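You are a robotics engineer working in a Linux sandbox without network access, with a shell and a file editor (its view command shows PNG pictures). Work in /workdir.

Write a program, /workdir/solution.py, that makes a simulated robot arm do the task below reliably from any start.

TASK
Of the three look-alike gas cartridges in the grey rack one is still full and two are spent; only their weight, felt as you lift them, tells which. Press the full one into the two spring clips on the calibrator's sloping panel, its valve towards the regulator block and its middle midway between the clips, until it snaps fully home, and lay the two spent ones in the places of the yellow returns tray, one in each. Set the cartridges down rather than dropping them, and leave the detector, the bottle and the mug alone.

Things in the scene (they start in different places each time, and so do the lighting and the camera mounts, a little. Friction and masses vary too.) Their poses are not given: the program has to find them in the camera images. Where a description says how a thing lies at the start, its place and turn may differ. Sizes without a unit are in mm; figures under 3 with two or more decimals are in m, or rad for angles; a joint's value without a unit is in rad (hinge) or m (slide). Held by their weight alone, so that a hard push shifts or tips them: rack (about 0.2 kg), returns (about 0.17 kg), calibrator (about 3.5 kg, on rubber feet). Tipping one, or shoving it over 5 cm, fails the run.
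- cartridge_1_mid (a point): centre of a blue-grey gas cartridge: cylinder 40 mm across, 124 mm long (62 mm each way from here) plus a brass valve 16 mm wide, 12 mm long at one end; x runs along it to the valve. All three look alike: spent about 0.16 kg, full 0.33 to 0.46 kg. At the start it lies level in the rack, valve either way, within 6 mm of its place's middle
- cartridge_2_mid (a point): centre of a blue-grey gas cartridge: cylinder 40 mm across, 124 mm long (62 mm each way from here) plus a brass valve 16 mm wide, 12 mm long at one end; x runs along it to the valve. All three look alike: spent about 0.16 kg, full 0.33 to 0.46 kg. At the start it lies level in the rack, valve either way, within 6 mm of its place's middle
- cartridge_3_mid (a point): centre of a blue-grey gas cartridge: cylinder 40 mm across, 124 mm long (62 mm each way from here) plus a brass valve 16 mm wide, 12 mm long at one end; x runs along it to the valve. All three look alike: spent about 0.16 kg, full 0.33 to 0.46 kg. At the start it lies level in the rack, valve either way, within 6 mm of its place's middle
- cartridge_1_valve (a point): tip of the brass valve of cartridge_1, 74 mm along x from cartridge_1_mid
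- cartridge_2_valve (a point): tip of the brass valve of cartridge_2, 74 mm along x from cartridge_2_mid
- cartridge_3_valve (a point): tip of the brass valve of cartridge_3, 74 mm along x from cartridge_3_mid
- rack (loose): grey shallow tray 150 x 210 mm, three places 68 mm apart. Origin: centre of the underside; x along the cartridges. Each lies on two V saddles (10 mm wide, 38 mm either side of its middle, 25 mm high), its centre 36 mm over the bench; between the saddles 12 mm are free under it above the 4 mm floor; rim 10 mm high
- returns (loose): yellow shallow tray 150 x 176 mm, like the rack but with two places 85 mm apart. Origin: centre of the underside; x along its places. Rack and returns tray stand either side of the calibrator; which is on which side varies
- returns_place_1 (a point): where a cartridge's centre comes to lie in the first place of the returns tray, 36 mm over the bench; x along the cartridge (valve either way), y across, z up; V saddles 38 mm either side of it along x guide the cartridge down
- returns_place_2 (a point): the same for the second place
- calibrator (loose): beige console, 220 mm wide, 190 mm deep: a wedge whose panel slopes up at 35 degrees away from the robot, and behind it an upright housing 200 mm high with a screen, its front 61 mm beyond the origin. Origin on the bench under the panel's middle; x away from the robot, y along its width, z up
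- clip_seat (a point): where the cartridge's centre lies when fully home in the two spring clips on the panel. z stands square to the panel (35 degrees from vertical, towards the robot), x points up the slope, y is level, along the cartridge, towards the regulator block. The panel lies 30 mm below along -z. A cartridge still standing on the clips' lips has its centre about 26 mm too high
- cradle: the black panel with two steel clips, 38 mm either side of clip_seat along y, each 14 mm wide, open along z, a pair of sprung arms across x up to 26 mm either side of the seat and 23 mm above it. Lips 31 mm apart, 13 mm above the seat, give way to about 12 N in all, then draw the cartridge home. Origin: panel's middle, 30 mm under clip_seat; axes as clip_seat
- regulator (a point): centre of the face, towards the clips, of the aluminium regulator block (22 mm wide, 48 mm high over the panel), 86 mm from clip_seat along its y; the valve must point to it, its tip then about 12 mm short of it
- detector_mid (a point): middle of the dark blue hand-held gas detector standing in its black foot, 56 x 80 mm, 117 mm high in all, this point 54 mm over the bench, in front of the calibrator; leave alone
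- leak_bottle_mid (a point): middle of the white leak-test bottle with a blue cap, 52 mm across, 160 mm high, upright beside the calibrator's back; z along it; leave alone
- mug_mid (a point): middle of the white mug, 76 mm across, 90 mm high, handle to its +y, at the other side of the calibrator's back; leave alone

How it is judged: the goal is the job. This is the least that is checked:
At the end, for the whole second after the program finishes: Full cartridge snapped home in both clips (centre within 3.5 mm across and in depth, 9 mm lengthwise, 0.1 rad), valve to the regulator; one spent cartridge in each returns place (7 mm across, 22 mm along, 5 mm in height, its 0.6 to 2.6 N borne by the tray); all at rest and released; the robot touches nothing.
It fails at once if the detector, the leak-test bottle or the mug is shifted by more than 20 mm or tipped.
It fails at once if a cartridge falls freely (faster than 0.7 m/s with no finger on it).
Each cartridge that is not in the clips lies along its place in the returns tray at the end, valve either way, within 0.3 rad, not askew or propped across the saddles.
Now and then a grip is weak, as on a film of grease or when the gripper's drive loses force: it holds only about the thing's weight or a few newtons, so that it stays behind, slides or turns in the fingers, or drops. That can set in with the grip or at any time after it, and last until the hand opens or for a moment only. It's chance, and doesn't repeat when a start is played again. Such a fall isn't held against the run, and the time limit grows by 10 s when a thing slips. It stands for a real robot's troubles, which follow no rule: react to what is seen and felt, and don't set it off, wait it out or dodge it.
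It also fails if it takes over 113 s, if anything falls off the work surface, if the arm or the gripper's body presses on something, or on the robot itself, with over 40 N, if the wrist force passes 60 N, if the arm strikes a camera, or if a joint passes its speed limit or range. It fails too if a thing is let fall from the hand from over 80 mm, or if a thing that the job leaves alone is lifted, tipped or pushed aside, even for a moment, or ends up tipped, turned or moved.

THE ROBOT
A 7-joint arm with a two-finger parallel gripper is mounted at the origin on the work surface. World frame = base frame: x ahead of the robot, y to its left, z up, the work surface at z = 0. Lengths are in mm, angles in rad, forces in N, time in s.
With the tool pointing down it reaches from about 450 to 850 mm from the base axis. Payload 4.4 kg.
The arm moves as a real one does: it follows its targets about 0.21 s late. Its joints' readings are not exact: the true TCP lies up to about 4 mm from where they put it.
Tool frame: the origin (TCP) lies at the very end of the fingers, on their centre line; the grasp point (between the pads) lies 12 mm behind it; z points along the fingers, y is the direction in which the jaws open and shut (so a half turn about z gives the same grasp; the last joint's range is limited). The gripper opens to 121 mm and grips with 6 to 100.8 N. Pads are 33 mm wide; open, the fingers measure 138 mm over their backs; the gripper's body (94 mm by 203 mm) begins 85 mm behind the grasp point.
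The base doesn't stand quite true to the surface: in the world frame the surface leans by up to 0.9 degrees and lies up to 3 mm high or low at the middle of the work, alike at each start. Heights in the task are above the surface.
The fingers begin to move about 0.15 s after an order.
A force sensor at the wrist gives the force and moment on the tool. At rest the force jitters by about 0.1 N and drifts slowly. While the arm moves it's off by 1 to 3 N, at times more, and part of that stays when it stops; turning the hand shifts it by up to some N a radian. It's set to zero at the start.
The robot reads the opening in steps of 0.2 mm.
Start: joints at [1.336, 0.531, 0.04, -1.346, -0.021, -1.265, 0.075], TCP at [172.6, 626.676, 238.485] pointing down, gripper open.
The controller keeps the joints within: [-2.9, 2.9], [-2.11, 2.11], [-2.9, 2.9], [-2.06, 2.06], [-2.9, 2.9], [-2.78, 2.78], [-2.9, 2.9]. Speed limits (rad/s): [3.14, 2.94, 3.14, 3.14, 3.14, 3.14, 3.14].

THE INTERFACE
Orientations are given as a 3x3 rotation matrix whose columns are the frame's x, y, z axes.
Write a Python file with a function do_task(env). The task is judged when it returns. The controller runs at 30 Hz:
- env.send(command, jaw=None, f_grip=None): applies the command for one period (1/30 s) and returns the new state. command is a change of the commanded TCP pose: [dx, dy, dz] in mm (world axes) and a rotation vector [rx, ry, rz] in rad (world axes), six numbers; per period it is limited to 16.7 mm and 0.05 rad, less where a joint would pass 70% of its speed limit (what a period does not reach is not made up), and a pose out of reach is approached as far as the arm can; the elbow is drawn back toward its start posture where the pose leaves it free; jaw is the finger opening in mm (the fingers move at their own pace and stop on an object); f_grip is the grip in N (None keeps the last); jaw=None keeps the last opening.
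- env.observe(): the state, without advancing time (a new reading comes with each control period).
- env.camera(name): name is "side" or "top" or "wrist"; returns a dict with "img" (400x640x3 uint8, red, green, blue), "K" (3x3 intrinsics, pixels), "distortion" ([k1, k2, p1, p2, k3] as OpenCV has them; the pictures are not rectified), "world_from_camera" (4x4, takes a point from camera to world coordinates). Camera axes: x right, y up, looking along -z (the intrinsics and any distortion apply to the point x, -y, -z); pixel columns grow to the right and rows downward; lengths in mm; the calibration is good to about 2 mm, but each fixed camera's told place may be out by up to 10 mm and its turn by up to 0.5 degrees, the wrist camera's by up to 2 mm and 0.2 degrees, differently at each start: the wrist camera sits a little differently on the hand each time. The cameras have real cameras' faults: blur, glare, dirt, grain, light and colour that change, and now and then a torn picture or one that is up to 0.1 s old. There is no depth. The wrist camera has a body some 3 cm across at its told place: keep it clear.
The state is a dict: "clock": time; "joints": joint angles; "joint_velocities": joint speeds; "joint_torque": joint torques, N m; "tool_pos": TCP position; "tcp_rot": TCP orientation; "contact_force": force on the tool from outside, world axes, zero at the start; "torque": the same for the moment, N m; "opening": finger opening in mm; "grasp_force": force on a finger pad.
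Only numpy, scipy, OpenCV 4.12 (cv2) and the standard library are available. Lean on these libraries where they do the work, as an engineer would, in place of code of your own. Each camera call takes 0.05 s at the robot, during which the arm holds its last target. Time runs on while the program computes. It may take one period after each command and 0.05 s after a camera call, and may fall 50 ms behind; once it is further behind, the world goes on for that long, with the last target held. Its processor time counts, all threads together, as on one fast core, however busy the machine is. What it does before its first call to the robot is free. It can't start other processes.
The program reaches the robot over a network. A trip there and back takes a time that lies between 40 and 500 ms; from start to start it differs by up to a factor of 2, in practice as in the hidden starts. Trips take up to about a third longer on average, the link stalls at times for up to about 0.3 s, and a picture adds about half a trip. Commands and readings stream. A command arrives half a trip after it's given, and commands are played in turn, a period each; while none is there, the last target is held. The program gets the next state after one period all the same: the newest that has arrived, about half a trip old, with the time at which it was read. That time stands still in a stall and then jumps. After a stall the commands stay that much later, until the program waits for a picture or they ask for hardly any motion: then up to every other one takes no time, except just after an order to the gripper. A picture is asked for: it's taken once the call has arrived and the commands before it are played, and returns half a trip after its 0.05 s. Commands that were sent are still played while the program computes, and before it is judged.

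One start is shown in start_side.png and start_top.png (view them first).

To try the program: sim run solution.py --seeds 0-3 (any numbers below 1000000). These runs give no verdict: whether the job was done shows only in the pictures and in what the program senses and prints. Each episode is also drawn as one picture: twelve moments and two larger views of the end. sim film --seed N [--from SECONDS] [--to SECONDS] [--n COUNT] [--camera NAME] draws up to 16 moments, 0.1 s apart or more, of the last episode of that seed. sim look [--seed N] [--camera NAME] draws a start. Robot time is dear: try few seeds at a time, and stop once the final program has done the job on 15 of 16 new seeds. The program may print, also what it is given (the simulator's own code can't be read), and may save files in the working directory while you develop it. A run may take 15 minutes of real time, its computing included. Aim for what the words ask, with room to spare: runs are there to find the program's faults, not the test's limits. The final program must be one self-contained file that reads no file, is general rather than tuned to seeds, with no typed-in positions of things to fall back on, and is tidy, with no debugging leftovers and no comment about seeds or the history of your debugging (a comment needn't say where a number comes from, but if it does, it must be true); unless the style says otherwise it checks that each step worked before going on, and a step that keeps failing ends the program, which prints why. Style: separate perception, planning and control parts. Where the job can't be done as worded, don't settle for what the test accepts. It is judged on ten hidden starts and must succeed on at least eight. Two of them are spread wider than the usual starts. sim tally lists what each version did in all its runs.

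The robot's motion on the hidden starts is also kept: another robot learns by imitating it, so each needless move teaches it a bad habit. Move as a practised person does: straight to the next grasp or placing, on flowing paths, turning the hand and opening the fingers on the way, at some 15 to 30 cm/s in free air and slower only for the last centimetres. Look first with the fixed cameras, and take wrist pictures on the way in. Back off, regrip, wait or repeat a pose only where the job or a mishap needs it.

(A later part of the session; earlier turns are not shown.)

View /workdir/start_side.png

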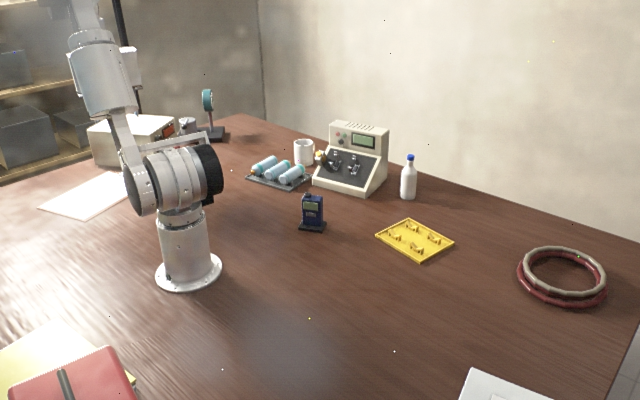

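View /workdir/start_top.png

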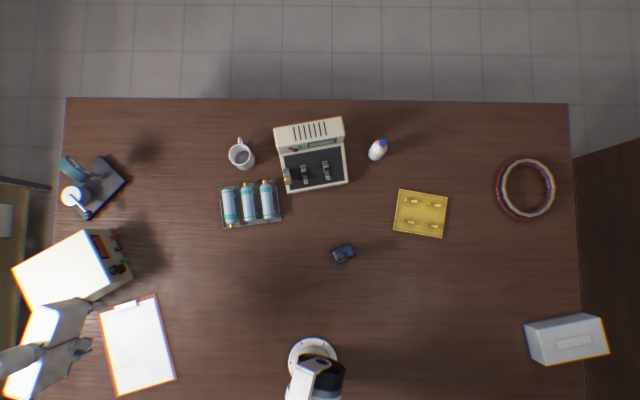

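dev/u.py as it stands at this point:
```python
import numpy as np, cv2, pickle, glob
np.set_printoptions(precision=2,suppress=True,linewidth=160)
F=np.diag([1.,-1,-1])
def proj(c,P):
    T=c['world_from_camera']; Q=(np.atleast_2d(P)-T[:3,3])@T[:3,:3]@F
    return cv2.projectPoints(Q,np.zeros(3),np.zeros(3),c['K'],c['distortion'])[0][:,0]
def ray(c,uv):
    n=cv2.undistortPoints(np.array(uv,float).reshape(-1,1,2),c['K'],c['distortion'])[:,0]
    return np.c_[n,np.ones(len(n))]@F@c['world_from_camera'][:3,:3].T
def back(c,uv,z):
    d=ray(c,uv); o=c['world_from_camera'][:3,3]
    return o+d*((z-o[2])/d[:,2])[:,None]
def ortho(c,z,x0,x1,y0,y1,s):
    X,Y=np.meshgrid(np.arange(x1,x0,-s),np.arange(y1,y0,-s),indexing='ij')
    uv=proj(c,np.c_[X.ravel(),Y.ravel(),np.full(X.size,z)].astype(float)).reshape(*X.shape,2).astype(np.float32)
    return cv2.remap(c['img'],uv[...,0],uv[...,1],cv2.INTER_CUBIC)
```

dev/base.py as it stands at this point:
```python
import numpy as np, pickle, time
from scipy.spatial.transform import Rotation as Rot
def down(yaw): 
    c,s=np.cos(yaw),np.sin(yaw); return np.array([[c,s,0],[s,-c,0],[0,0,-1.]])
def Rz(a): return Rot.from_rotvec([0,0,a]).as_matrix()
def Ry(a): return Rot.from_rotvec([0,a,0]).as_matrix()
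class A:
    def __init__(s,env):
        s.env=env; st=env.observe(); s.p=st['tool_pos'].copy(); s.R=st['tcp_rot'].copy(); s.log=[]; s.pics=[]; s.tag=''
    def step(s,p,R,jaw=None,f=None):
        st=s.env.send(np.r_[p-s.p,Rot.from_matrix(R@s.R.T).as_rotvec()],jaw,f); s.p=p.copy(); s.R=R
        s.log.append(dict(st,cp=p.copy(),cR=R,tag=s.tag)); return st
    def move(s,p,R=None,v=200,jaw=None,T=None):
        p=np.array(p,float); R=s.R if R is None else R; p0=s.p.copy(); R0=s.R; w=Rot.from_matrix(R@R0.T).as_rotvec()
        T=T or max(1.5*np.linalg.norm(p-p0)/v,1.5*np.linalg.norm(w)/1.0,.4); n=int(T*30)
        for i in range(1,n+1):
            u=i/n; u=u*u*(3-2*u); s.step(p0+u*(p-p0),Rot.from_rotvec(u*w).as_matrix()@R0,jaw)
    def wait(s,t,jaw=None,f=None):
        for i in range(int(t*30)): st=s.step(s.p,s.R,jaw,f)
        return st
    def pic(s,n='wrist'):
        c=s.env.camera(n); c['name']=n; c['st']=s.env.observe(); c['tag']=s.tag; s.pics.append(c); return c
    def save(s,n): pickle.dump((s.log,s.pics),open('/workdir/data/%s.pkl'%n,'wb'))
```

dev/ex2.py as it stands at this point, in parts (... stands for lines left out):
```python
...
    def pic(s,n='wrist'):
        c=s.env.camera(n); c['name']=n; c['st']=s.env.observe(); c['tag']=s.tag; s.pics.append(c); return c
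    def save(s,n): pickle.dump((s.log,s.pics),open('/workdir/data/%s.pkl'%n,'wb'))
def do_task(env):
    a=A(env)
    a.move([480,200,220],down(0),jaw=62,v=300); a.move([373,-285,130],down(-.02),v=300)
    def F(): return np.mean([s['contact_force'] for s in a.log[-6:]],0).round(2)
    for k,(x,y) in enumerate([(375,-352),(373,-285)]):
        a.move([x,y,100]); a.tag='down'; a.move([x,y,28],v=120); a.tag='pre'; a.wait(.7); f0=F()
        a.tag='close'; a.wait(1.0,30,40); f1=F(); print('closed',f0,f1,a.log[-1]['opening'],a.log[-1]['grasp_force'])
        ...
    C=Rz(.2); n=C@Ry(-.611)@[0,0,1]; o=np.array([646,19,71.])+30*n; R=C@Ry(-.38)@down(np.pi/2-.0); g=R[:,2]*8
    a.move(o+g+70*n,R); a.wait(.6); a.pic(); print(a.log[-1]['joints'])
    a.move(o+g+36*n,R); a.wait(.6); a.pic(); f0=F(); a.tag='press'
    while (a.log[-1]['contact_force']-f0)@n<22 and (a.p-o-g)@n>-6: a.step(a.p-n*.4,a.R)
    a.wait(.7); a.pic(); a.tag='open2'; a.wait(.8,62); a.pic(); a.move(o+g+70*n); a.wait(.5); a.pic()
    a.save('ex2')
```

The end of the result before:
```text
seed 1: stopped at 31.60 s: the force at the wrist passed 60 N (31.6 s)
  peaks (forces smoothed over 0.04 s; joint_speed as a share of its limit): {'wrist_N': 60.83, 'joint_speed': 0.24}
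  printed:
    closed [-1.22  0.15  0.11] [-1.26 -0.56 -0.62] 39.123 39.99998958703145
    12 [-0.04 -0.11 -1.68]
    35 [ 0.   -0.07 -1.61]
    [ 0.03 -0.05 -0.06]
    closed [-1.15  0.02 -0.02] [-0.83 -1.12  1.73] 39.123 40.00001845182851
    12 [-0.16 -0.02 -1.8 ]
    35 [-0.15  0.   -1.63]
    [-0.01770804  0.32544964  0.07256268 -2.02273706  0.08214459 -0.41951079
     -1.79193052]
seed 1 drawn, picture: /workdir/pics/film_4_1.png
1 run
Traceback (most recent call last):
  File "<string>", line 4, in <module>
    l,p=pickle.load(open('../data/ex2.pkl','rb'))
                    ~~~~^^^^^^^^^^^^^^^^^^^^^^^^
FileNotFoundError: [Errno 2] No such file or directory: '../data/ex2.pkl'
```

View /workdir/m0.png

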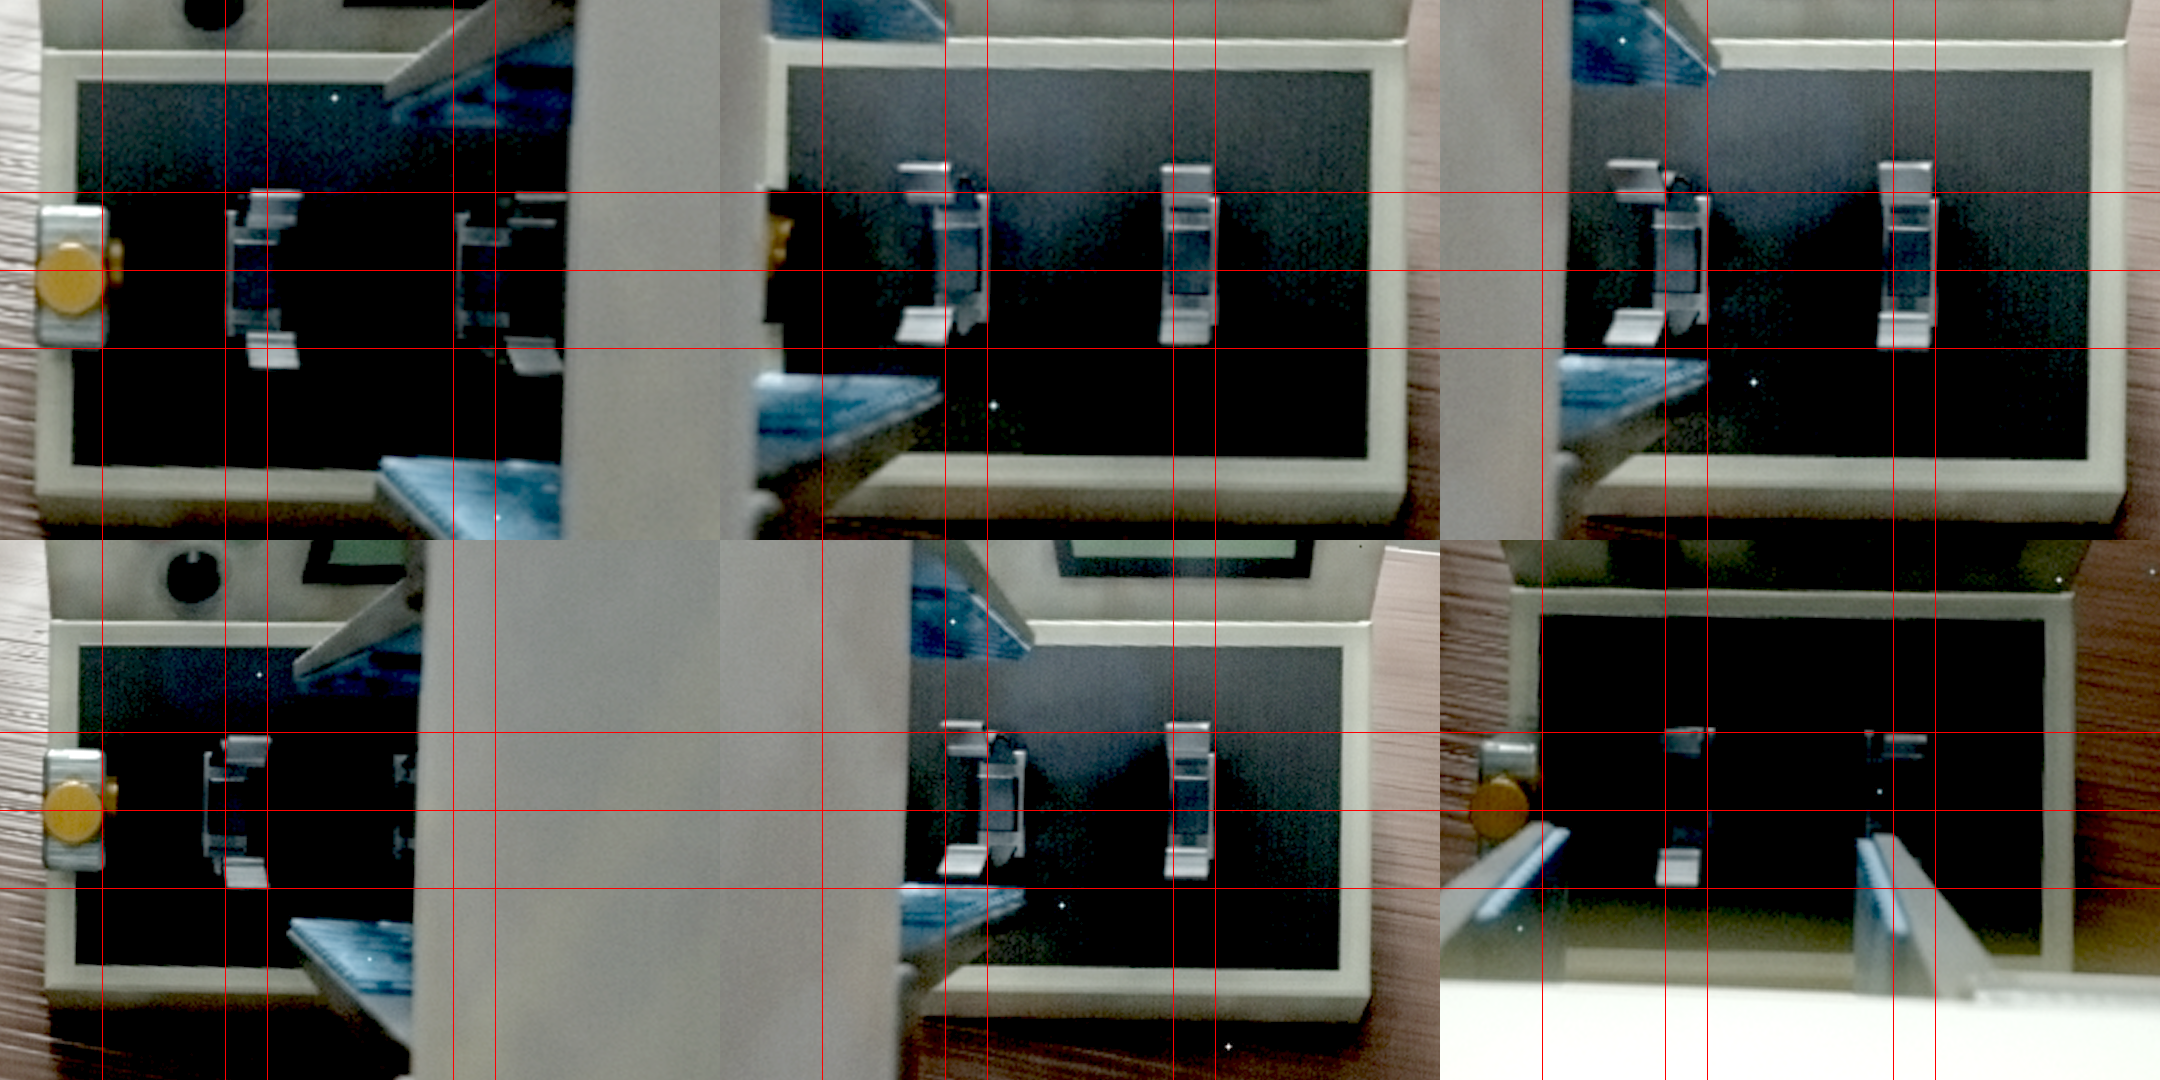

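```bash
cd /workdir; python3 - <<'E'
s=open('dev/ex2.py').read()
s=s.replace("def do_task(env):\n    a=A(env)","def do_task(env):\n    a=A(env)\n    try: run(a)\n    finally: a.save('ex2')\ndef run(a):")
s=s.replace("[(375,-352),(373,-285)]","[(374,-217),(373,-285)]")
s=s.replace("    while (a.log[-1]['contact_force']-f0)@n<22 and (a.p-o-g)@n>-6: a.step(a.p-n*.4,a.R)\n","    while (a.p-o-g)@n>6: a.step(a.p-n*.6,a.R)\n    a.wait(.6); a.save('ex2')\n    while (a.log[-1]['contact_force']-f0)@n<6 and (a.p-o-g)@n>-6: a.step(a.p-n*.12,a.R)\n")
open('dev/ex2.py','w').write(s)
E
sim run dev/ex2.py --seeds 1; cd dev; cat > v2.py <<'E'
from u import *
from base import *
l,p=pickle.load(open('../data/ex2.pkl','rb'))
ims=[c['img'][...,::-1] for c in p]; ims+=[ims[0]*0]*5
cv2.imwrite('../m0.png',np.vstack([np.hstack(ims[r*3:r*3+3]) for r in range(3)]))
C=Rz(.2); n=C@Ry(-.611)@[0,0,1]; o=np.array([646,19,71.])+30*n; R=C@Ry(-.38)@down(np.pi/2-.0); g=R[:,2]*8; S=C@Ry(-.611)
k=0
for s in l[::2]:
  if s['tag'] in('press','open2'): print(s['tag'],'%.2f'%s['clock'],'%.1f'%((s['cp']-o-g)@n),(s['tool_pos']-o-g)@S,s['contact_force']@S,s['torque']@S,'%.1f %.1f'%(s['opening'],s['grasp_force']))
  elif s['tag'] in ('pre','close','lift','set','open') and k<130: k+=1;print(s['tag'],'%.2f %.1f %.1f'%(s['clock'],s['cp'][2],s['tool_pos'][2]),s['contact_force'],s['torque'],'%.1f %.1f'%(s['opening'],s['grasp_force']))
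E
python3 v2.py
```

View /workdir/m0.png

View /workdir/pics/film_4_1.png

```text
seed 1: ran (37.2 s)
  peaks (forces smoothed over 0.04 s; joint_speed as a share of its limit): {'wrist_N': 57.25, 'joint_speed': 0.24}
  printed:
    closed [-1.22  0.15  0.1 ] [-0.84 -0.61  0.52] 39.123 39.99780912097776
    12 [-0.06 -0.13 -4.18]
    35 [ 0.01 -0.06 -4.17]
    [-0.04 -0.07 -0.04]
    closed [-1.27  0.13 -0.08] [-1.24  0.04  2.05] 39.123 39.99303730481188
    12 [ 0.03 -0.17 -1.76]
    35 [ 0.07 -0.14 -1.67]
    [ 0.03071674  0.33631422  0.01099414 -2.00617129  0.13440607 -0.42696182
     -1.84155446]
seed 1 drawn, picture: /workdir/pics/film_5_1.png
1 run
pre 6.46 28.0 57.0 [-1.34 -0.07 -0.48] [-0.05 -0.01 -0.01] 62.1 0.0
pre 6.54 28.0 47.9 [-1.44  0.44 -0.21] [-0.03 -0.01 -0.01] 62.1 0.0
pre 6.59 28.0 42.9 [-1.51 -0.03 -0.5 ] [-0.03 -0.01 -0.  ] 62.1 0.0
pre 6.66 28.0 37.2 [-1.59 -0.35 -0.69] [-0.02 -0.01  0.  ] 62.1 0.0
pre 6.75 28.0 31.9 [-1.09  0.06 -0.45] [-0.03 -0.01 -0.01] 62.1 0.0
pre 6.82 28.0 29.9 [-1.27  0.18 -0.88] [-0.02 -0.01 -0.01] 62.1 0.0
pre 6.88 28.0 29.1 [-1.18  0.24 -0.26] [-0.02 -0.01 -0.  ] 62.1 0.0
pre 6.94 28.0 28.8 [-1.2   0.27 -0.07] [-0.02 -0.01 -0.  ] 62.1 0.0
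pre 7.02 28.0 28.7 [-1.09  0.08  0.17] [-0.02 -0.01 -0.01] 62.1 0.0
pre 7.08 28.0 28.7 [-1.2   0.1   0.29] [-0.03 -0.   -0.01] 62.1 0.0
pre 7.16 28.0 28.5 [-1.24  0.15 -0.12] [-0.01 -0.01 -0.01] 62.1 0.0
close 7.21 28.0 28.4 [-1.3  -0.07  0.04] [-0.02 -0.01 -0.01] 62.1 0.0
close 7.28 28.0 28.3 [-1.14 -0.07  0.03] [-0.02 -0.01 -0.01] 62.1 0.0
close 7.33 28.0 28.2 [-1.32  0.05  0.04] [-0.03 -0.   -0.  ] 62.1 0.0
close 7.42 28.0 28.1 [-1.42 -0.06  0.  ] [-0.03 -0.02 -0.01] 62.1 0.0
close 7.48 28.0 28.1 [-1.34  0.07  0.11] [-0.03 -0.   -0.  ] 62.1 0.0
close 7.55 28.0 28.1 [-1.3  -0.01  0.06] [-0.03 -0.01 -0.  ] 57.5 0.0
close 7.62 28.0 28.1 [-1.43  0.15  0.02] [-0.02 -0.01 -0.  ] 48.0 0.0
close 7.69 28.0 28.1 [-2.33  2.    0.85] [ 0.21  0.15 -0.11] 39.1 40.0
close 7.75 28.0 28.1 [-1.38  0.02  0.93] [ 0.01 -0.   -0.11] 39.1 40.0
close 7.80 28.0 28.1 [-1.48  0.03  1.03] [-0.04  0.02 -0.11] 39.1 40.0
close 7.85 28.0 28.1 [-1.42  0.16  0.89] [-0.02  0.03 -0.1 ] 39.1 40.0
close 7.92 28.0 28.1 [-1.45  0.1   0.83] [-0.01  0.01 -0.1 ] 39.1 40.0
close 8.02 28.0 28.1 [-0.97 -0.46  0.7 ] [-0.15 -0.08 -0.1 ] 39.1 40.0
close 8.08 28.0 28.1 [-0.72 -0.76  0.52] [-0.23 -0.13 -0.09] 39.1 40.0
close 8.15 28.0 28.1 [-0.63 -0.9   0.32] [-0.28 -0.17 -0.1 ] 39.1 40.0
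lift 8.22 28.6 28.1 [-0.49 -1.03  0.11] [-0.33 -0.2  -0.09] 39.1 40.0
lift 8.29 30.1 28.1 [-0.51 -1.25  0.36] [-0.39 -0.23 -0.09] 39.1 40.0
lift 8.34 32.2 28.1 [-0.21 -1.6   0.35] [-0.43 -0.26 -0.1 ] 39.1 40.0
lift 8.40 34.6 28.1 [-0.45 -1.63  0.45] [-0.45 -0.21 -0.08] 39.1 40.0
lift 8.47 36.9 28.1 [-0.24 -1.62 -0.6 ] [-0.43 -0.27 -0.05] 39.1 40.0
lift 8.53 38.8 28.1 [-0.74 -1.65 -1.73] [-0.45 -0.21 -0.04] 39.1 40.0
lift 8.61 39.8 28.6 [-1.3  -0.02 -4.3 ] [-0.12 -0.03 -0.02] 39.1 40.0
lift 8.68 40.0 30.1 [-1.56  0.41 -4.66] [ 0.01  0.04 -0.01] 39.1 40.0
lift 8.73 40.0 31.7 [-1.13  0.04 -4.51] [-0.02  0.01 -0.  ] 39.1 40.0
lift 8.82 40.0 34.9 [-1.15 -0.39 -3.97] [-0.04 -0.01 -0.  ] 39.1 40.0
lift 8.88 40.0 36.5 [-1.33 -0.17 -3.73] [-0.05 -0.01 -0.01] 39.1 40.0
lift 8.95 40.0 38.3 [-1.4   0.07 -4.01] [-0.03 -0.01  0.  ] 39.1 40.0
lift 9.00 40.0 39.0 [-1.3  -0.06 -3.98] [-0.02 -0.   -0.  ] 39.1 40.0
lift 9.07 40.0 39.5 [-1.37 -0.05 -4.04] [-0.02 -0.   -0.01] 39.1 40.0
lift 9.16 40.0 39.7 [-1.27  0.01 -4.04] [-0.03 -0.01 -0.01] 39.1 40.0
lift 9.21 40.0 39.8 [-1.36 -0.02 -4.03] [-0.02  0.   -0.01] 39.1 40.0
lift 9.29 40.0 39.8 [-1.41  0.28 -4.15] [-0.02 -0.01  0.  ] 39.1 40.0
lift 9.33 40.0 39.9 [-1.26  0.06 -4.07] [-0.02  0.   -0.02] 39.1 40.0
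lift 9.38 40.0 39.9 [-1.48 -0.01 -4.09] [-0.03 -0.01 -0.01] 39.1 40.0
lift 9.47 40.0 39.9 [-1.27  0.02 -4.01] [-0.02  0.   -0.02] 39.1 40.0
lift 9.53 40.0 40.0 [-1.37  0.01 -4.14] [-0.03  0.    0.  ] 39.1 40.0
lift 9.62 40.0 40.0 [-1.25  0.16 -4.02] [-0.02  0.   -0.  ] 39.1 40.0
lift 9.68 40.3 40.0 [-1.18  0.16 -4.12] [-0.03 -0.01 -0.01] 39.1 40.0
lift 9.73 42.4 40.0 [-1.28  0.08 -4.03] [-0.02  0.   -0.  ] 39.1 40.0
lift 9.82 46.0 40.0 [-1.36  0.05 -4.11] [-0.03  0.   -0.01] 39.1 40.0
lift 9.87 50.4 40.0 [-1.26 -0.02 -4.09] [-0.02  0.01 -0.  ] 39.1 40.0
lift 9.96 54.9 40.1 [-1.33  0.02 -4.21] [-0.03 -0.01 -0.  ] 39.1 40.0
lift 10.02 59.0 40.6 [-1.26  0.28 -4.73] [-0.03 -0.   -0.01] 39.1 40.0
lift 10.08 61.9 42.1 [-0.8   0.05 -4.58] [-0.03  0.01 -0.  ] 39.1 40.0
lift 10.15 63.0 44.8 [-1.23 -0.02 -4.06] [-0.02  0.01 -0.  ] 39.1 40.0
lift 10.18 63.0 46.5 [-1.3   0.4  -3.83] [-0.03  0.01 -0.  ] 39.1 40.0
lift 10.28 63.0 52.5 [-0.71 -0.43 -3.91] [-0.02  0.01 -0.01] 39.1 40.0
lift 10.35 63.0 56.4 [-1.1  -0.25 -3.54] [-0.03 -0.01 -0.  ] 39.1 40.0
lift 10.42 63.0 59.5 [-1.36  0.08 -3.69] [-0.03  0.   -0.01] 39.1 40.0
lift 10.47 63.0 61.0 [-1.14 -0.05 -3.58] [-0.02  0.   -0.  ] 39.1 40.0
lift 10.55 63.0 62.2 [-1.16 -0.01 -3.95] [-0.03  0.   -0.01] 39.1 40.0
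lift 10.61 63.0 62.5 [-1.13  0.19 -4.13] [-0.02 -0.   -0.  ] 39.1 40.0
lift 10.68 63.0 62.6 [-1.38 -0.03 -4.08] [-0.02  0.01 -0.01] 39.1 40.0
lift 10.75 63.0 62.7 [-1.16  0.19 -4.12] [-0.03  0.01 -0.  ] 39.1 40.0
lift 10.82 63.0 62.7 [-1.26  0.15 -4.19] [-0.03  0.    0.  ] 39.1 40.0
lift 10.86 63.0 62.8 [-1.17  0.14 -4.07] [-0.03  0.02  0.  ] 39.1 40.0
lift 10.96 63.0 62.9 [-1.1   0.25 -4.01] [-0.02  0.   -0.  ] 39.1 40.0
lift 11.02 63.0 62.9 [-1.22  0.09 -4.06] [-0.03 -0.   -0.  ] 39.1 40.0
lift 11.07 63.0 63.0 [-1.22  0.08 -4.1 ] [-0.04  0.   -0.01] 39.1 40.0
lift 11.12 63.0 63.0 [-1.18  0.04 -4.09] [-0.02 -0.   -0.01] 39.1 40.0
set 11.54 62.0 63.0 [-1.27  0.12 -4.14] [-0.02 -0.   -0.  ] 39.1 40.0
set 11.62 59.2 63.0 [-1.28  0.08 -4.21] [-0.03  0.   -0.01] 39.1 40.0
set 11.68 55.2 63.0 [-1.14 -0.07 -4.23] [-0.03  0.01  0.  ] 39.1 40.0
set 11.75 50.5 63.0 [-1.12  0.17 -4.1 ] [-0.03  0.   -0.  ] 39.1 40.0
set 11.82 45.5 63.0 [-1.15 -0.07 -3.78] [-0.04  0.    0.  ] 39.1 40.0
set 11.87 40.8 62.7 [-1.75  0.24 -3.37] [-0.    0.05 -0.02] 39.1 40.0
set 11.96 36.8 60.5 [-0.8  -0.37 -3.23] [-0.06 -0.02 -0.01] 39.1 40.0
set 12.02 34.0 57.9 [-0.49 -0.38 -3.62] [-0.04  0.    0.  ] 39.1 40.0
set 12.07 33.0 54.6 [-0.89  0.37 -4.26] [-0.02  0.   -0.01] 39.1 40.0
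set 12.12 32.5 51.9 [-1.06  0.42 -4.15] [-0.02 -0.01 -0.01] 39.1 40.0
set 12.22 32.0 44.4 [-1.42  0.44 -3.45] [-0.02  0.01 -0.01] 39.1 40.0
set 12.28 31.5 41.2 [-1.21  0.32 -4.52] [-0.02  0.   -0.  ] 39.1 40.0
set 12.35 31.0 37.3 [-0.95 -0.09 -4.78] [-0.03 -0.    0.  ] 39.1 40.0
set 12.41 30.5 35.2 [-1.53 -0.06 -4.03] [-0.03  0.01 -0.  ] 39.1 40.0
set 12.48 30.0 33.7 [-1.6   0.12 -4.01] [-0.03  0.   -0.02] 39.1 40.0
set 12.55 29.5 33.0 [-1.15  0.12 -3.67] [-0.03 -0.01  0.  ] 39.1 40.0
set 12.60 29.0 32.5 [-1.31  0.16 -3.7 ] [-0.03 -0.   -0.  ] 39.1 40.0
set 12.68 28.5 31.9 [-1.32  0.1  -3.68] [-0.03  0.   -0.  ] 39.1 40.0
set 12.74 28.0 31.4 [-1.49 -0.13 -3.62] [-0.03  0.   -0.01] 39.1 40.0
set 12.82 27.5 30.7 [-1.4   0.2  -3.86] [-0.02  0.   -0.02] 39.1 40.0
set 12.88 27.0 30.2 [-1.12  0.03 -3.82] [-0.02 -0.   -0.01] 39.1 40.0
set 12.95 26.5 29.6 [-1.26  0.22 -3.57] [-0.04 -0.    0.01] 39.1 40.0
set 13.01 26.0 29.1 [-1.34 -0.22 -3.76] [-0.03  0.   -0.01] 39.1 40.0
set 13.08 25.5 28.5 [-1.37  0.25 -3.89] [-0.02 -0.01 -0.01] 39.1 40.0
set 13.14 25.0 28.1 [-1.62 -0.08 -0.69] [-0.15  0.04 -0.02] 39.1 40.0
set 13.21 24.8 27.9 [-2.47  0.48 17.85] [ 0.16  0.34 -0.25] 39.1 40.0
set 13.29 24.8 27.8 [-3.88  1.51 26.99] [ 0.39  0.7  -0.31] 39.1 40.0
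set 13.35 24.8 27.7 [-3.83  2.69 34.71] [ 0.69  0.74 -0.3 ] 39.1 40.0
set 13.39 24.8 27.7 [-4.89  3.9  40.21] [ 0.98  0.95 -0.28] 39.1 40.0
set 13.48 24.8 27.6 [-5.93  5.45 49.63] [ 1.41  1.23 -0.28] 39.1 40.0
set 13.52 24.8 27.5 [-6.27  6.41 52.4 ] [ 1.59  1.32 -0.26] 39.1 40.0
set 13.62 24.8 27.5 [-6.65  6.57 55.29] [ 1.68  1.43 -0.26] 39.1 40.0
set 13.68 24.8 27.5 [-6.63  6.75 56.01] [ 1.72  1.45 -0.25] 39.1 40.0
set 13.75 24.8 27.5 [-6.78  6.69 56.5 ] [ 1.73  1.46 -0.25] 39.1 40.0
set 13.82 24.8 27.5 [-6.81  6.8  56.44] [ 1.73  1.46 -0.26] 39.1 40.0
set 13.88 24.8 27.5 [-6.83  6.7  56.63] [ 1.74  1.48 -0.26] 39.1 40.0
set 13.95 24.8 27.5 [-6.87  6.71 56.75] [ 1.74  1.48 -0.25] 39.1 40.0
open 13.99 24.8 27.5 [-6.67  6.73 56.72] [ 1.74  1.48 -0.26] 39.1 40.0
open 14.07 24.8 27.5 [-6.9   6.69 56.76] [ 1.74  1.48 -0.28] 39.1 40.0
open 14.15 24.8 27.5 [-6.79  6.73 56.67] [ 1.74  1.49 -0.27] 39.1 40.0
open 14.22 24.8 27.5 [-6.81  6.71 56.54] [ 1.73  1.5  -0.26] 39.1 40.0
open 14.28 24.8 27.5 [-6.88  6.85 56.6 ] [ 1.74  1.49 -0.26] 39.1 40.0
open 14.36 24.8 27.3 [-2.28  1.67  6.33] [ 0.34  0.15 -0.05] 39.7 3.0
open 14.39 24.8 26.8 [-0.66 -0.68  1.35] [-0.1  -0.08 -0.02] 42.6 0.0
open 14.48 24.8 25.3 [-1.52  0.47 -0.54] [-0.02 -0.   -0.01] 55.7 0.0
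open 14.53 24.8 25.0 [-1.42  0.21 -0.18] [-0.01 -0.   -0.  ] 59.8 0.0
open 14.61 24.8 24.8 [-1.35  0.16  0.09] [-0.02 -0.01 -0.01] 61.5 0.0
open 14.68 24.8 24.8 [-1.24  0.12  0.11] [-0.03 -0.   -0.01] 61.9 0.0
open 14.74 24.8 24.8 [-1.33  0.02  0.21] [-0.02 -0.   -0.01] 61.9 0.0
open 14.79 25.6 24.8 [-1.15  0.01  0.06] [-0.03  0.   -0.01] 61.9 0.0
open 14.88 31.7 24.8 [-1.14  0.11  0.04] [-0.03 -0.01 -0.  ] 62.1 0.0
open 14.94 42.2 24.7 [-1.3   0.17  0.02] [-0.03 -0.01 -0.01] 62.1 0.0
open 15.01 55.4 24.7 [-1.21  0.02  0.07] [-0.02 -0.   -0.01] 62.1 0.0
open 15.07 69.4 24.7 [-1.15  0.26  0.02] [-0.02 -0.01  0.  ] 62.1 0.0
open 15.16 82.5 25.3 [-1.28  0.14 -1.24] [-0.01 -0.01 -0.01] 62.1 0.0
open 15.20 93.1 27.1 [-1.56 -0.02 -2.23] [ 0.    0.01 -0.01] 62.1 0.0
open 15.28 99.2 35.4 [-1.54  0.69 -1.71] [-0.03  0.01 -0.  ] 62.1 0.0
open 15.35 100.0 45.7 [-0.73 -0.53 -0.71] [-0.03 -0.01 -0.01] 62.1 0.0
open 15.43 100.0 59.4 [-1.13 -0.81  0.85] [-0.03 -0.01 -0.01] 62.1 0.0
press 27.74 34.8 [ 0.42 -0.05 35.93] [-0.69  0.27 -0.92] [0.   0.78 0.01] 39.1 40.0
press 27.77 33.6 [ 0.42 -0.06 35.92] [-0.83  0.38 -1.16] [ 0.    0.78 -0.  ] 39.1 40.0
press 27.88 32.4 [ 0.42 -0.07 35.9 ] [-0.93  0.35 -1.21] [0.   0.78 0.01] 39.1 40.0
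press 27.94 31.2 [ 0.42 -0.07 35.85] [-0.63  0.4  -0.99] [-0.    0.77  0.01] 39.1 40.0
press 27.99 30.0 [ 0.36 -0.06 35.66] [-0.58  0.38 -1.04] [ 0.01  0.77 -0.  ] 39.1 40.0
press 28.06 28.8 [ 0.13  0.   35.17] [-0.68  0.39 -1.04] [-0.    0.78 -0.  ] 39.1 40.0
press 28.14 27.6 [-0.28  0.11 34.17] [-0.55  0.34 -1.06] [0.01 0.78 0.  ] 39.1 40.0
press 28.20 26.4 [-0.27  0.09 33.21] [-0.72  0.54 -1.16] [0.   0.77 0.  ] 39.1 40.0
press 28.27 25.2 [-0.19  0.06 32.03] [-0.73  0.12 -1.03] [-0.    0.77  0.  ] 39.1 40.0
press 28.33 24.0 [-0.15  0.04 30.84] [-0.53 -0.04 -1.35] [-0.01  0.77 -0.  ] 39.1 40.0
press 28.35 22.8 [-0.14  0.04 30.54] [-0.55  0.14 -1.33] [0.   0.77 0.01] 39.1 40.0
press 28.47 21.6 [-0.1   0.03 28.54] [-0.46  0.18 -1.13] [ 0.    0.77 -0.01] 39.1 40.0
press 28.53 20.4 [-0.05  0.01 27.46] [-0.44  0.22 -0.88] [ 0.01  0.77 -0.  ] 39.1 40.0
press 28.60 19.2 [ 0.45 -0.08 26.33] [1.08 0.03 1.02] [ 0.04  0.47 -0.03] 39.1 40.0
press 28.68 18.0 [ 0.83 -0.18 25.12] [0.81 0.29 3.03] [-0.01  0.64 -0.08] 39.1 40.0
press 28.73 16.8 [ 0.73 -0.24 24.19] [1.06 0.46 4.53] [ 0.02  0.68 -0.08] 39.1 40.0
press 28.80 15.6 [ 0.45 -0.29 23.09] [1.23 0.58 5.94] [ 0.02  0.74 -0.06] 39.1 40.0
press 28.87 14.4 [ 0.43 -0.32 21.89] [1.39 0.26 6.5 ] [ 0.02  0.75 -0.05] 39.1 40.0
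press 28.93 13.2 [ 0.41 -0.32 20.69] [1.29 0.33 6.7 ] [ 0.02  0.75 -0.05] 39.1 40.0
press 28.98 12.0 [ 0.4  -0.33 19.79] [1.27 0.39 6.53] [ 0.03  0.74 -0.05] 39.1 40.0
press 29.07 10.8 [ 0.41 -0.34 18.14] [1.28 0.17 6.03] [ 0.01  0.72 -0.07] 39.1 40.0
press 29.12 9.6 [ 0.41 -0.33 17.22] [1.24 0.49 5.53] [ 0.02  0.72 -0.07] 39.1 40.0
press 29.20 8.4 [ 0.42 -0.3  15.83] [1.09 0.27 5.  ] [-0.01  0.67 -0.05] 39.1 40.0
press 29.27 7.2 [ 0.42 -0.24 14.55] [0.96 0.04 4.03] [-0.01  0.61 -0.06] 39.1 40.0
press 29.33 6.0 [ 0.39 -0.16 13.25] [ 0.98 -0.16  3.19] [-0.02  0.55 -0.05] 39.1 40.0
press 29.38 6.0 [ 0.39 -0.09 12.29] [1.31 0.31 2.34] [-0.03  0.5  -0.06] 39.1 40.0
press 29.48 6.0 [ 0.37  0.02 10.53] [1.19 0.28 0.74] [-0.02  0.38 -0.06] 39.1 40.0
press 29.53 6.0 [0.36 0.08 9.44] [ 1.58  0.06 -0.39] [-0.02  0.32 -0.07] 39.1 40.0
press 29.59 6.0 [0.35 0.13 8.35] [ 1.76  0.03 -1.37] [-0.02  0.27 -0.06] 39.1 40.0
press 29.67 6.0 [0.31 0.18 7.1 ] [ 1.92  0.21 -2.49] [-0.03  0.17 -0.06] 39.1 40.0
press 29.73 6.0 [0.26 0.2  6.38] [ 1.72  0.42 -2.88] [-0.02  0.11 -0.06] 39.1 40.0
press 29.79 6.0 [0.26 0.2  6.08] [ 1.67  0.34 -3.04] [-0.01  0.09 -0.07] 39.1 40.0
press 29.86 6.0 [0.26 0.19 5.98] [ 1.83  0.5  -2.77] [ 0.05  0.11 -0.09] 39.1 40.0
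press 29.90 6.0 [0.27 0.18 5.97] [ 1.6   0.57 -2.89] [ 0.07  0.13 -0.09] 39.1 40.0
press 29.99 5.8 [0.3  0.18 5.97] [ 1.48  0.76 -3.12] [ 0.11  0.14 -0.1 ] 39.1 40.0
press 30.07 5.5 [0.31 0.17 5.96] [ 1.49  0.87 -2.76] [ 0.16  0.16 -0.1 ] 39.1 40.0
press 30.14 5.3 [0.32 0.15 5.94] [ 1.34  1.04 -2.92] [ 0.18  0.16 -0.12] 39.1 40.0
press 30.20 5.0 [0.33 0.14 5.93] [ 1.28  1.17 -2.98] [ 0.2   0.17 -0.12] 39.1 40.0
press 30.26 4.8 [0.34 0.12 5.89] [ 1.26  1.16 -2.97] [ 0.22  0.16 -0.12] 39.1 40.0
press 30.33 4.6 [0.34 0.07 5.79] [ 1.35  1.08 -3.05] [ 0.19  0.15 -0.12] 39.1 40.0
press 30.40 4.3 [0.32 0.01 5.63] [ 1.59  1.17 -3.38] [ 0.16  0.14 -0.11] 39.1 40.0
press 30.48 4.1 [ 0.27 -0.07  5.41] [ 1.97  0.9  -3.42] [ 0.12  0.07 -0.1 ] 39.1 40.0
press 30.52 3.8 [ 0.24 -0.1   5.25] [ 1.82  0.66 -3.52] [ 0.09  0.07 -0.09] 39.1 40.0
press 30.59 3.6 [ 0.2  -0.14  5.04] [ 1.98  0.47 -3.57] [ 0.05  0.02 -0.09] 39.1 40.0
press 30.66 3.4 [ 0.15 -0.16  4.83] [ 2.11  0.38 -3.68] [ 0.01 -0.03 -0.07] 39.1 40.0
press 30.74 3.1 [ 0.1  -0.16  4.55] [ 2.07  0.37 -3.73] [-0.02 -0.06 -0.08] 39.1 40.0
press 30.78 2.9 [ 0.12 -0.16  4.4 ] [ 2.2   0.36 -3.64] [-0.02 -0.06 -0.07] 39.1 40.0
press 30.87 2.6 [ 0.11 -0.15  4.08] [ 2.11  0.02 -3.94] [-0.05 -0.06 -0.06] 39.1 40.0
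press 30.93 2.4 [ 0.11 -0.13  3.86] [ 2.28  0.03 -4.27] [-0.05 -0.07 -0.06] 39.1 40.0
press 30.99 2.2 [ 0.11 -0.11  3.61] [ 2.28 -0.19 -4.22] [-0.06 -0.07 -0.07] 39.1 40.0
press 31.07 1.9 [ 0.11 -0.08  3.34] [ 2.31  0.16 -4.27] [-0.05 -0.08 -0.05] 39.1 40.0
press 31.12 1.7 [ 0.11 -0.06  3.12] [ 2.19  0.02 -4.49] [-0.05 -0.08 -0.07] 39.1 40.0
press 31.19 1.4 [ 0.1  -0.04  2.88] [ 2.2   0.13 -4.46] [-0.06 -0.09 -0.06] 39.1 40.0
press 31.27 1.2 [ 0.1  -0.02  2.61] [ 2.29  0.14 -4.45] [-0.05 -0.1  -0.06] 39.1 40.0
press 31.32 1.0 [ 0.09 -0.01  2.43] [ 2.3   0.3  -4.35] [-0.04 -0.09 -0.05] 39.1 40.0
press 31.41 0.7 [0.09 0.01 2.1 ] [ 2.31 -0.03 -4.37] [-0.04 -0.1  -0.07] 39.1 40.0
press 31.45 0.5 [0.09 0.01 1.95] [ 2.04  0.13 -4.25] [-0.03 -0.09 -0.06] 39.1 40.0
press 31.52 0.2 [0.09 0.02 1.68] [ 2.16  0.28 -4.51] [-0.02 -0.09 -0.06] 39.1 40.0
press 31.59 -0.0 [0.08 0.01 1.45] [ 2.17  0.34 -4.41] [-0.02 -0.08 -0.07] 39.1 40.0
press 31.67 -0.2 [0.08 0.01 1.18] [ 1.99  0.18 -4.39] [-0.02 -0.09 -0.06] 39.1 40.0
press 31.72 -0.5 [0.08 0.   1.  ] [ 2.02  0.22 -4.08] [-0.01 -0.08 -0.08] 39.1 40.0
press 31.79 -0.7 [ 0.16 -0.02  0.73] [ 2.41  0.23 -3.72] [ 0.   -0.11 -0.09] 39.1 40.0
press 31.87 -1.0 [ 0.23 -0.03  0.47] [ 2.59  0.37 -3.43] [ 0.   -0.13 -0.1 ] 39.1 40.0
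press 31.93 -1.2 [ 0.21 -0.04  0.25] [ 2.41  0.32 -3.57] [-0.   -0.11 -0.09] 39.1 40.0
press 32.00 -1.4 [ 0.22 -0.07  0.01] [ 2.71  0.31 -3.09] [-0.   -0.15 -0.07] 39.1 40.0
press 32.07 -1.7 [ 0.29 -0.09 -0.23] [ 2.83  0.3  -2.89] [-0.01 -0.15 -0.06] 39.1 40.0
press 32.13 -1.9 [ 0.26 -0.09 -0.45] [ 2.66  0.2  -2.73] [-0.03 -0.1  -0.05] 39.1 40.0
press 32.19 -2.2 [ 0.16 -0.1  -0.64] [ 2.81  0.38 -0.9 ] [-0.06 -0.06 -0.05] 39.1 40.0
press 32.27 -2.4 [ 0.08 -0.12 -0.82] [3.05 1.12 3.42] [-0.01  0.14 -0.07] 39.1 40.0
press 32.31 -2.6 [ 0.07 -0.12 -0.87] [3.25 1.56 5.66] [ 0.04  0.21 -0.08] 39.1 40.0
press 32.39 -2.6 [ 0.07 -0.12 -0.94] [ 3.44  2.33 11.42] [ 0.24  0.5  -0.13] 39.1 40.0
press 32.47 -2.6 [ 0.07 -0.13 -0.99] [ 3.51  3.02 15.7 ] [ 0.38  0.71 -0.15] 39.1 40.0
press 32.52 -2.6 [ 0.06 -0.14 -1.02] [ 3.47  3.43 18.63] [ 0.48  0.84 -0.17] 39.1 40.0
press 32.59 -2.6 [ 0.06 -0.15 -1.06] [ 3.47  3.99 22.87] [ 0.64  1.06 -0.21] 39.1 40.0
press 32.67 -2.6 [ 0.06 -0.15 -1.1 ] [ 3.56  4.55 26.49] [ 0.78  1.24 -0.24] 39.1 40.0
press 32.73 -2.6 [ 0.06 -0.15 -1.11] [ 3.81  4.58 27.13] [ 0.77  1.24 -0.25] 39.1 40.0
press 32.80 -2.6 [ 0.06 -0.15 -1.12] [ 3.8   4.64 27.62] [ 0.8   1.29 -0.25] 39.1 40.0
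press 32.88 -2.6 [ 0.06 -0.16 -1.12] [ 3.76  4.71 28.08] [ 0.8   1.32 -0.26] 39.1 40.0
press 32.93 -2.6 [ 0.06 -0.16 -1.12] [ 3.81  4.6  28.04] [ 0.81  1.31 -0.25] 39.1 40.0
press 32.97 -2.6 [ 0.06 -0.16 -1.12] [ 3.8   4.57 28.15] [ 0.81  1.31 -0.25] 39.1 40.0
open2 33.38 -2.6 [ 0.05 -0.16 -1.12] [ 3.78  4.69 28.26] [ 0.81  1.33 -0.26] 39.1 40.0
open2 33.46 -2.6 [ 0.06 -0.15 -1.12] [ 3.67  4.62 28.1 ] [ 0.81  1.33 -0.25] 39.1 40.0
open2 33.51 -2.6 [ 0.06 -0.16 -1.12] [ 3.8   4.65 28.06] [ 0.81  1.33 -0.26] 39.1 40.0
open2 33.58 -2.6 [ 0.05 -0.16 -1.12] [ 3.77  4.69 28.13] [ 0.8   1.32 -0.27] 39.1 40.0
open2 33.64 -2.6 [ 0.06 -0.16 -1.12] [ 3.78  4.63 28.32] [ 0.8   1.32 -0.24] 39.1 40.0
open2 33.72 -2.6 [-0.09 -0.23 -1.45] [0.49 0.31 1.24] [-0.    0.61  0.01] 42.6 0.0
open2 33.78 -2.6 [-0.77 -0.21 -2.06] [0.11 0.35 0.16] [0.01 0.63 0.  ] 51.8 0.0
open2 33.85 -2.6 [-1.16 -0.2  -2.45] [0.44 0.29 0.08] [ 0.    0.63 -0.  ] 59.4 0.0
open2 33.91 -2.6 [-1.2  -0.21 -2.6 ] [0.08 0.32 0.4 ] [ 0.01  0.64 -0.  ] 61.3 0.0
open2 33.97 -2.6 [-1.01 -0.24 -2.64] [0.22 0.11 0.24] [-0.    0.63  0.  ] 61.7 0.0
open2 34.02 -2.6 [-0.75 -0.26 -2.67] [0.18 0.08 0.2 ] [0.   0.61 0.  ] 61.9 0.0
open2 34.10 -2.6 [-0.52 -0.28 -2.7 ] [0.15 0.4  0.25] [ 0.    0.61 -0.01] 61.9 0.0
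open2 34.49 -1.8 [-0.04  0.18 -2.8 ] [0.14 0.29 0.38] [ 0.01  0.62 -0.  ] 62.1 0.0
open2 34.57 4.1 [-0.01  0.22 -2.81] [0.23 0.3  0.46] [ 0.01  0.61 -0.  ] 62.1 0.0
open2 34.63 14.2 [ 0.01  0.24 -2.81] [0.27 0.35 0.64] [0.   0.62 0.01] 62.1 0.0
open2 34.70 26.9 [ 0.02  0.25 -2.81] [0.35 0.25 0.43] [0.   0.62 0.  ] 62.1 0.0
open2 34.77 40.5 [ 0.04  0.21 -2.76] [-0.18  0.24 -0.12] [ 0.01  0.66 -0.02] 62.1 0.0
open2 34.83 53.2 [ 0.62 -0.02 -1.9 ] [ 0.38  0.06 -0.94] [-0.    0.56 -0.  ] 62.1 0.0
open2 34.90 63.3 [0.34 0.01 2.56] [ 0.26 -0.64 -1.55] [ 0.    0.59 -0.02] 62.1 0.0
open2 34.97 69.2 [-0.2   0.13 10.31] [ 0.27 -0.11 -0.53] [-0.    0.61  0.  ] 62.1 0.0
open2 35.03 70.0 [-0.04  0.07 20.94] [-0.21 -0.93 -0.56] [0.01 0.62 0.  ] 62.1 0.0
open2 35.09 70.0 [ 0.64 -0.11 31.51] [ 0.77 -0.39 -0.03] [ 0.01  0.63 -0.  ] 62.1 0.0
open2 35.17 70.0 [ 1.61 -0.28 45.09] [-0.   -0.84  0.84] [-0.    0.64  0.  ] 62.1 0.0
open2 35.23 70.0 [ 2.25 -0.39 54.31] [-0.42 -0.08  2.25] [ 0.    0.64 -0.01] 62.1 0.0
open2 35.29 70.0 [ 2.62 -0.43 62.01] [0.24 0.11 1.09] [-0.    0.65  0.  ] 62.1 0.0
open2 35.38 70.0 [ 2.22 -0.25 66.91] [0.69 0.61 0.92] [ 0.    0.64 -0.  ] 62.1 0.0
open2 35.44 70.0 [ 1.3  -0.02 68.28] [0.67 0.53 0.66] [0.01 0.64 0.01] 62.1 0.0
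open2 35.49 70.0 [ 0.58  0.11 68.62] [0.38 0.12 0.55] [ 0.    0.64 -0.01] 62.1 0.0
```

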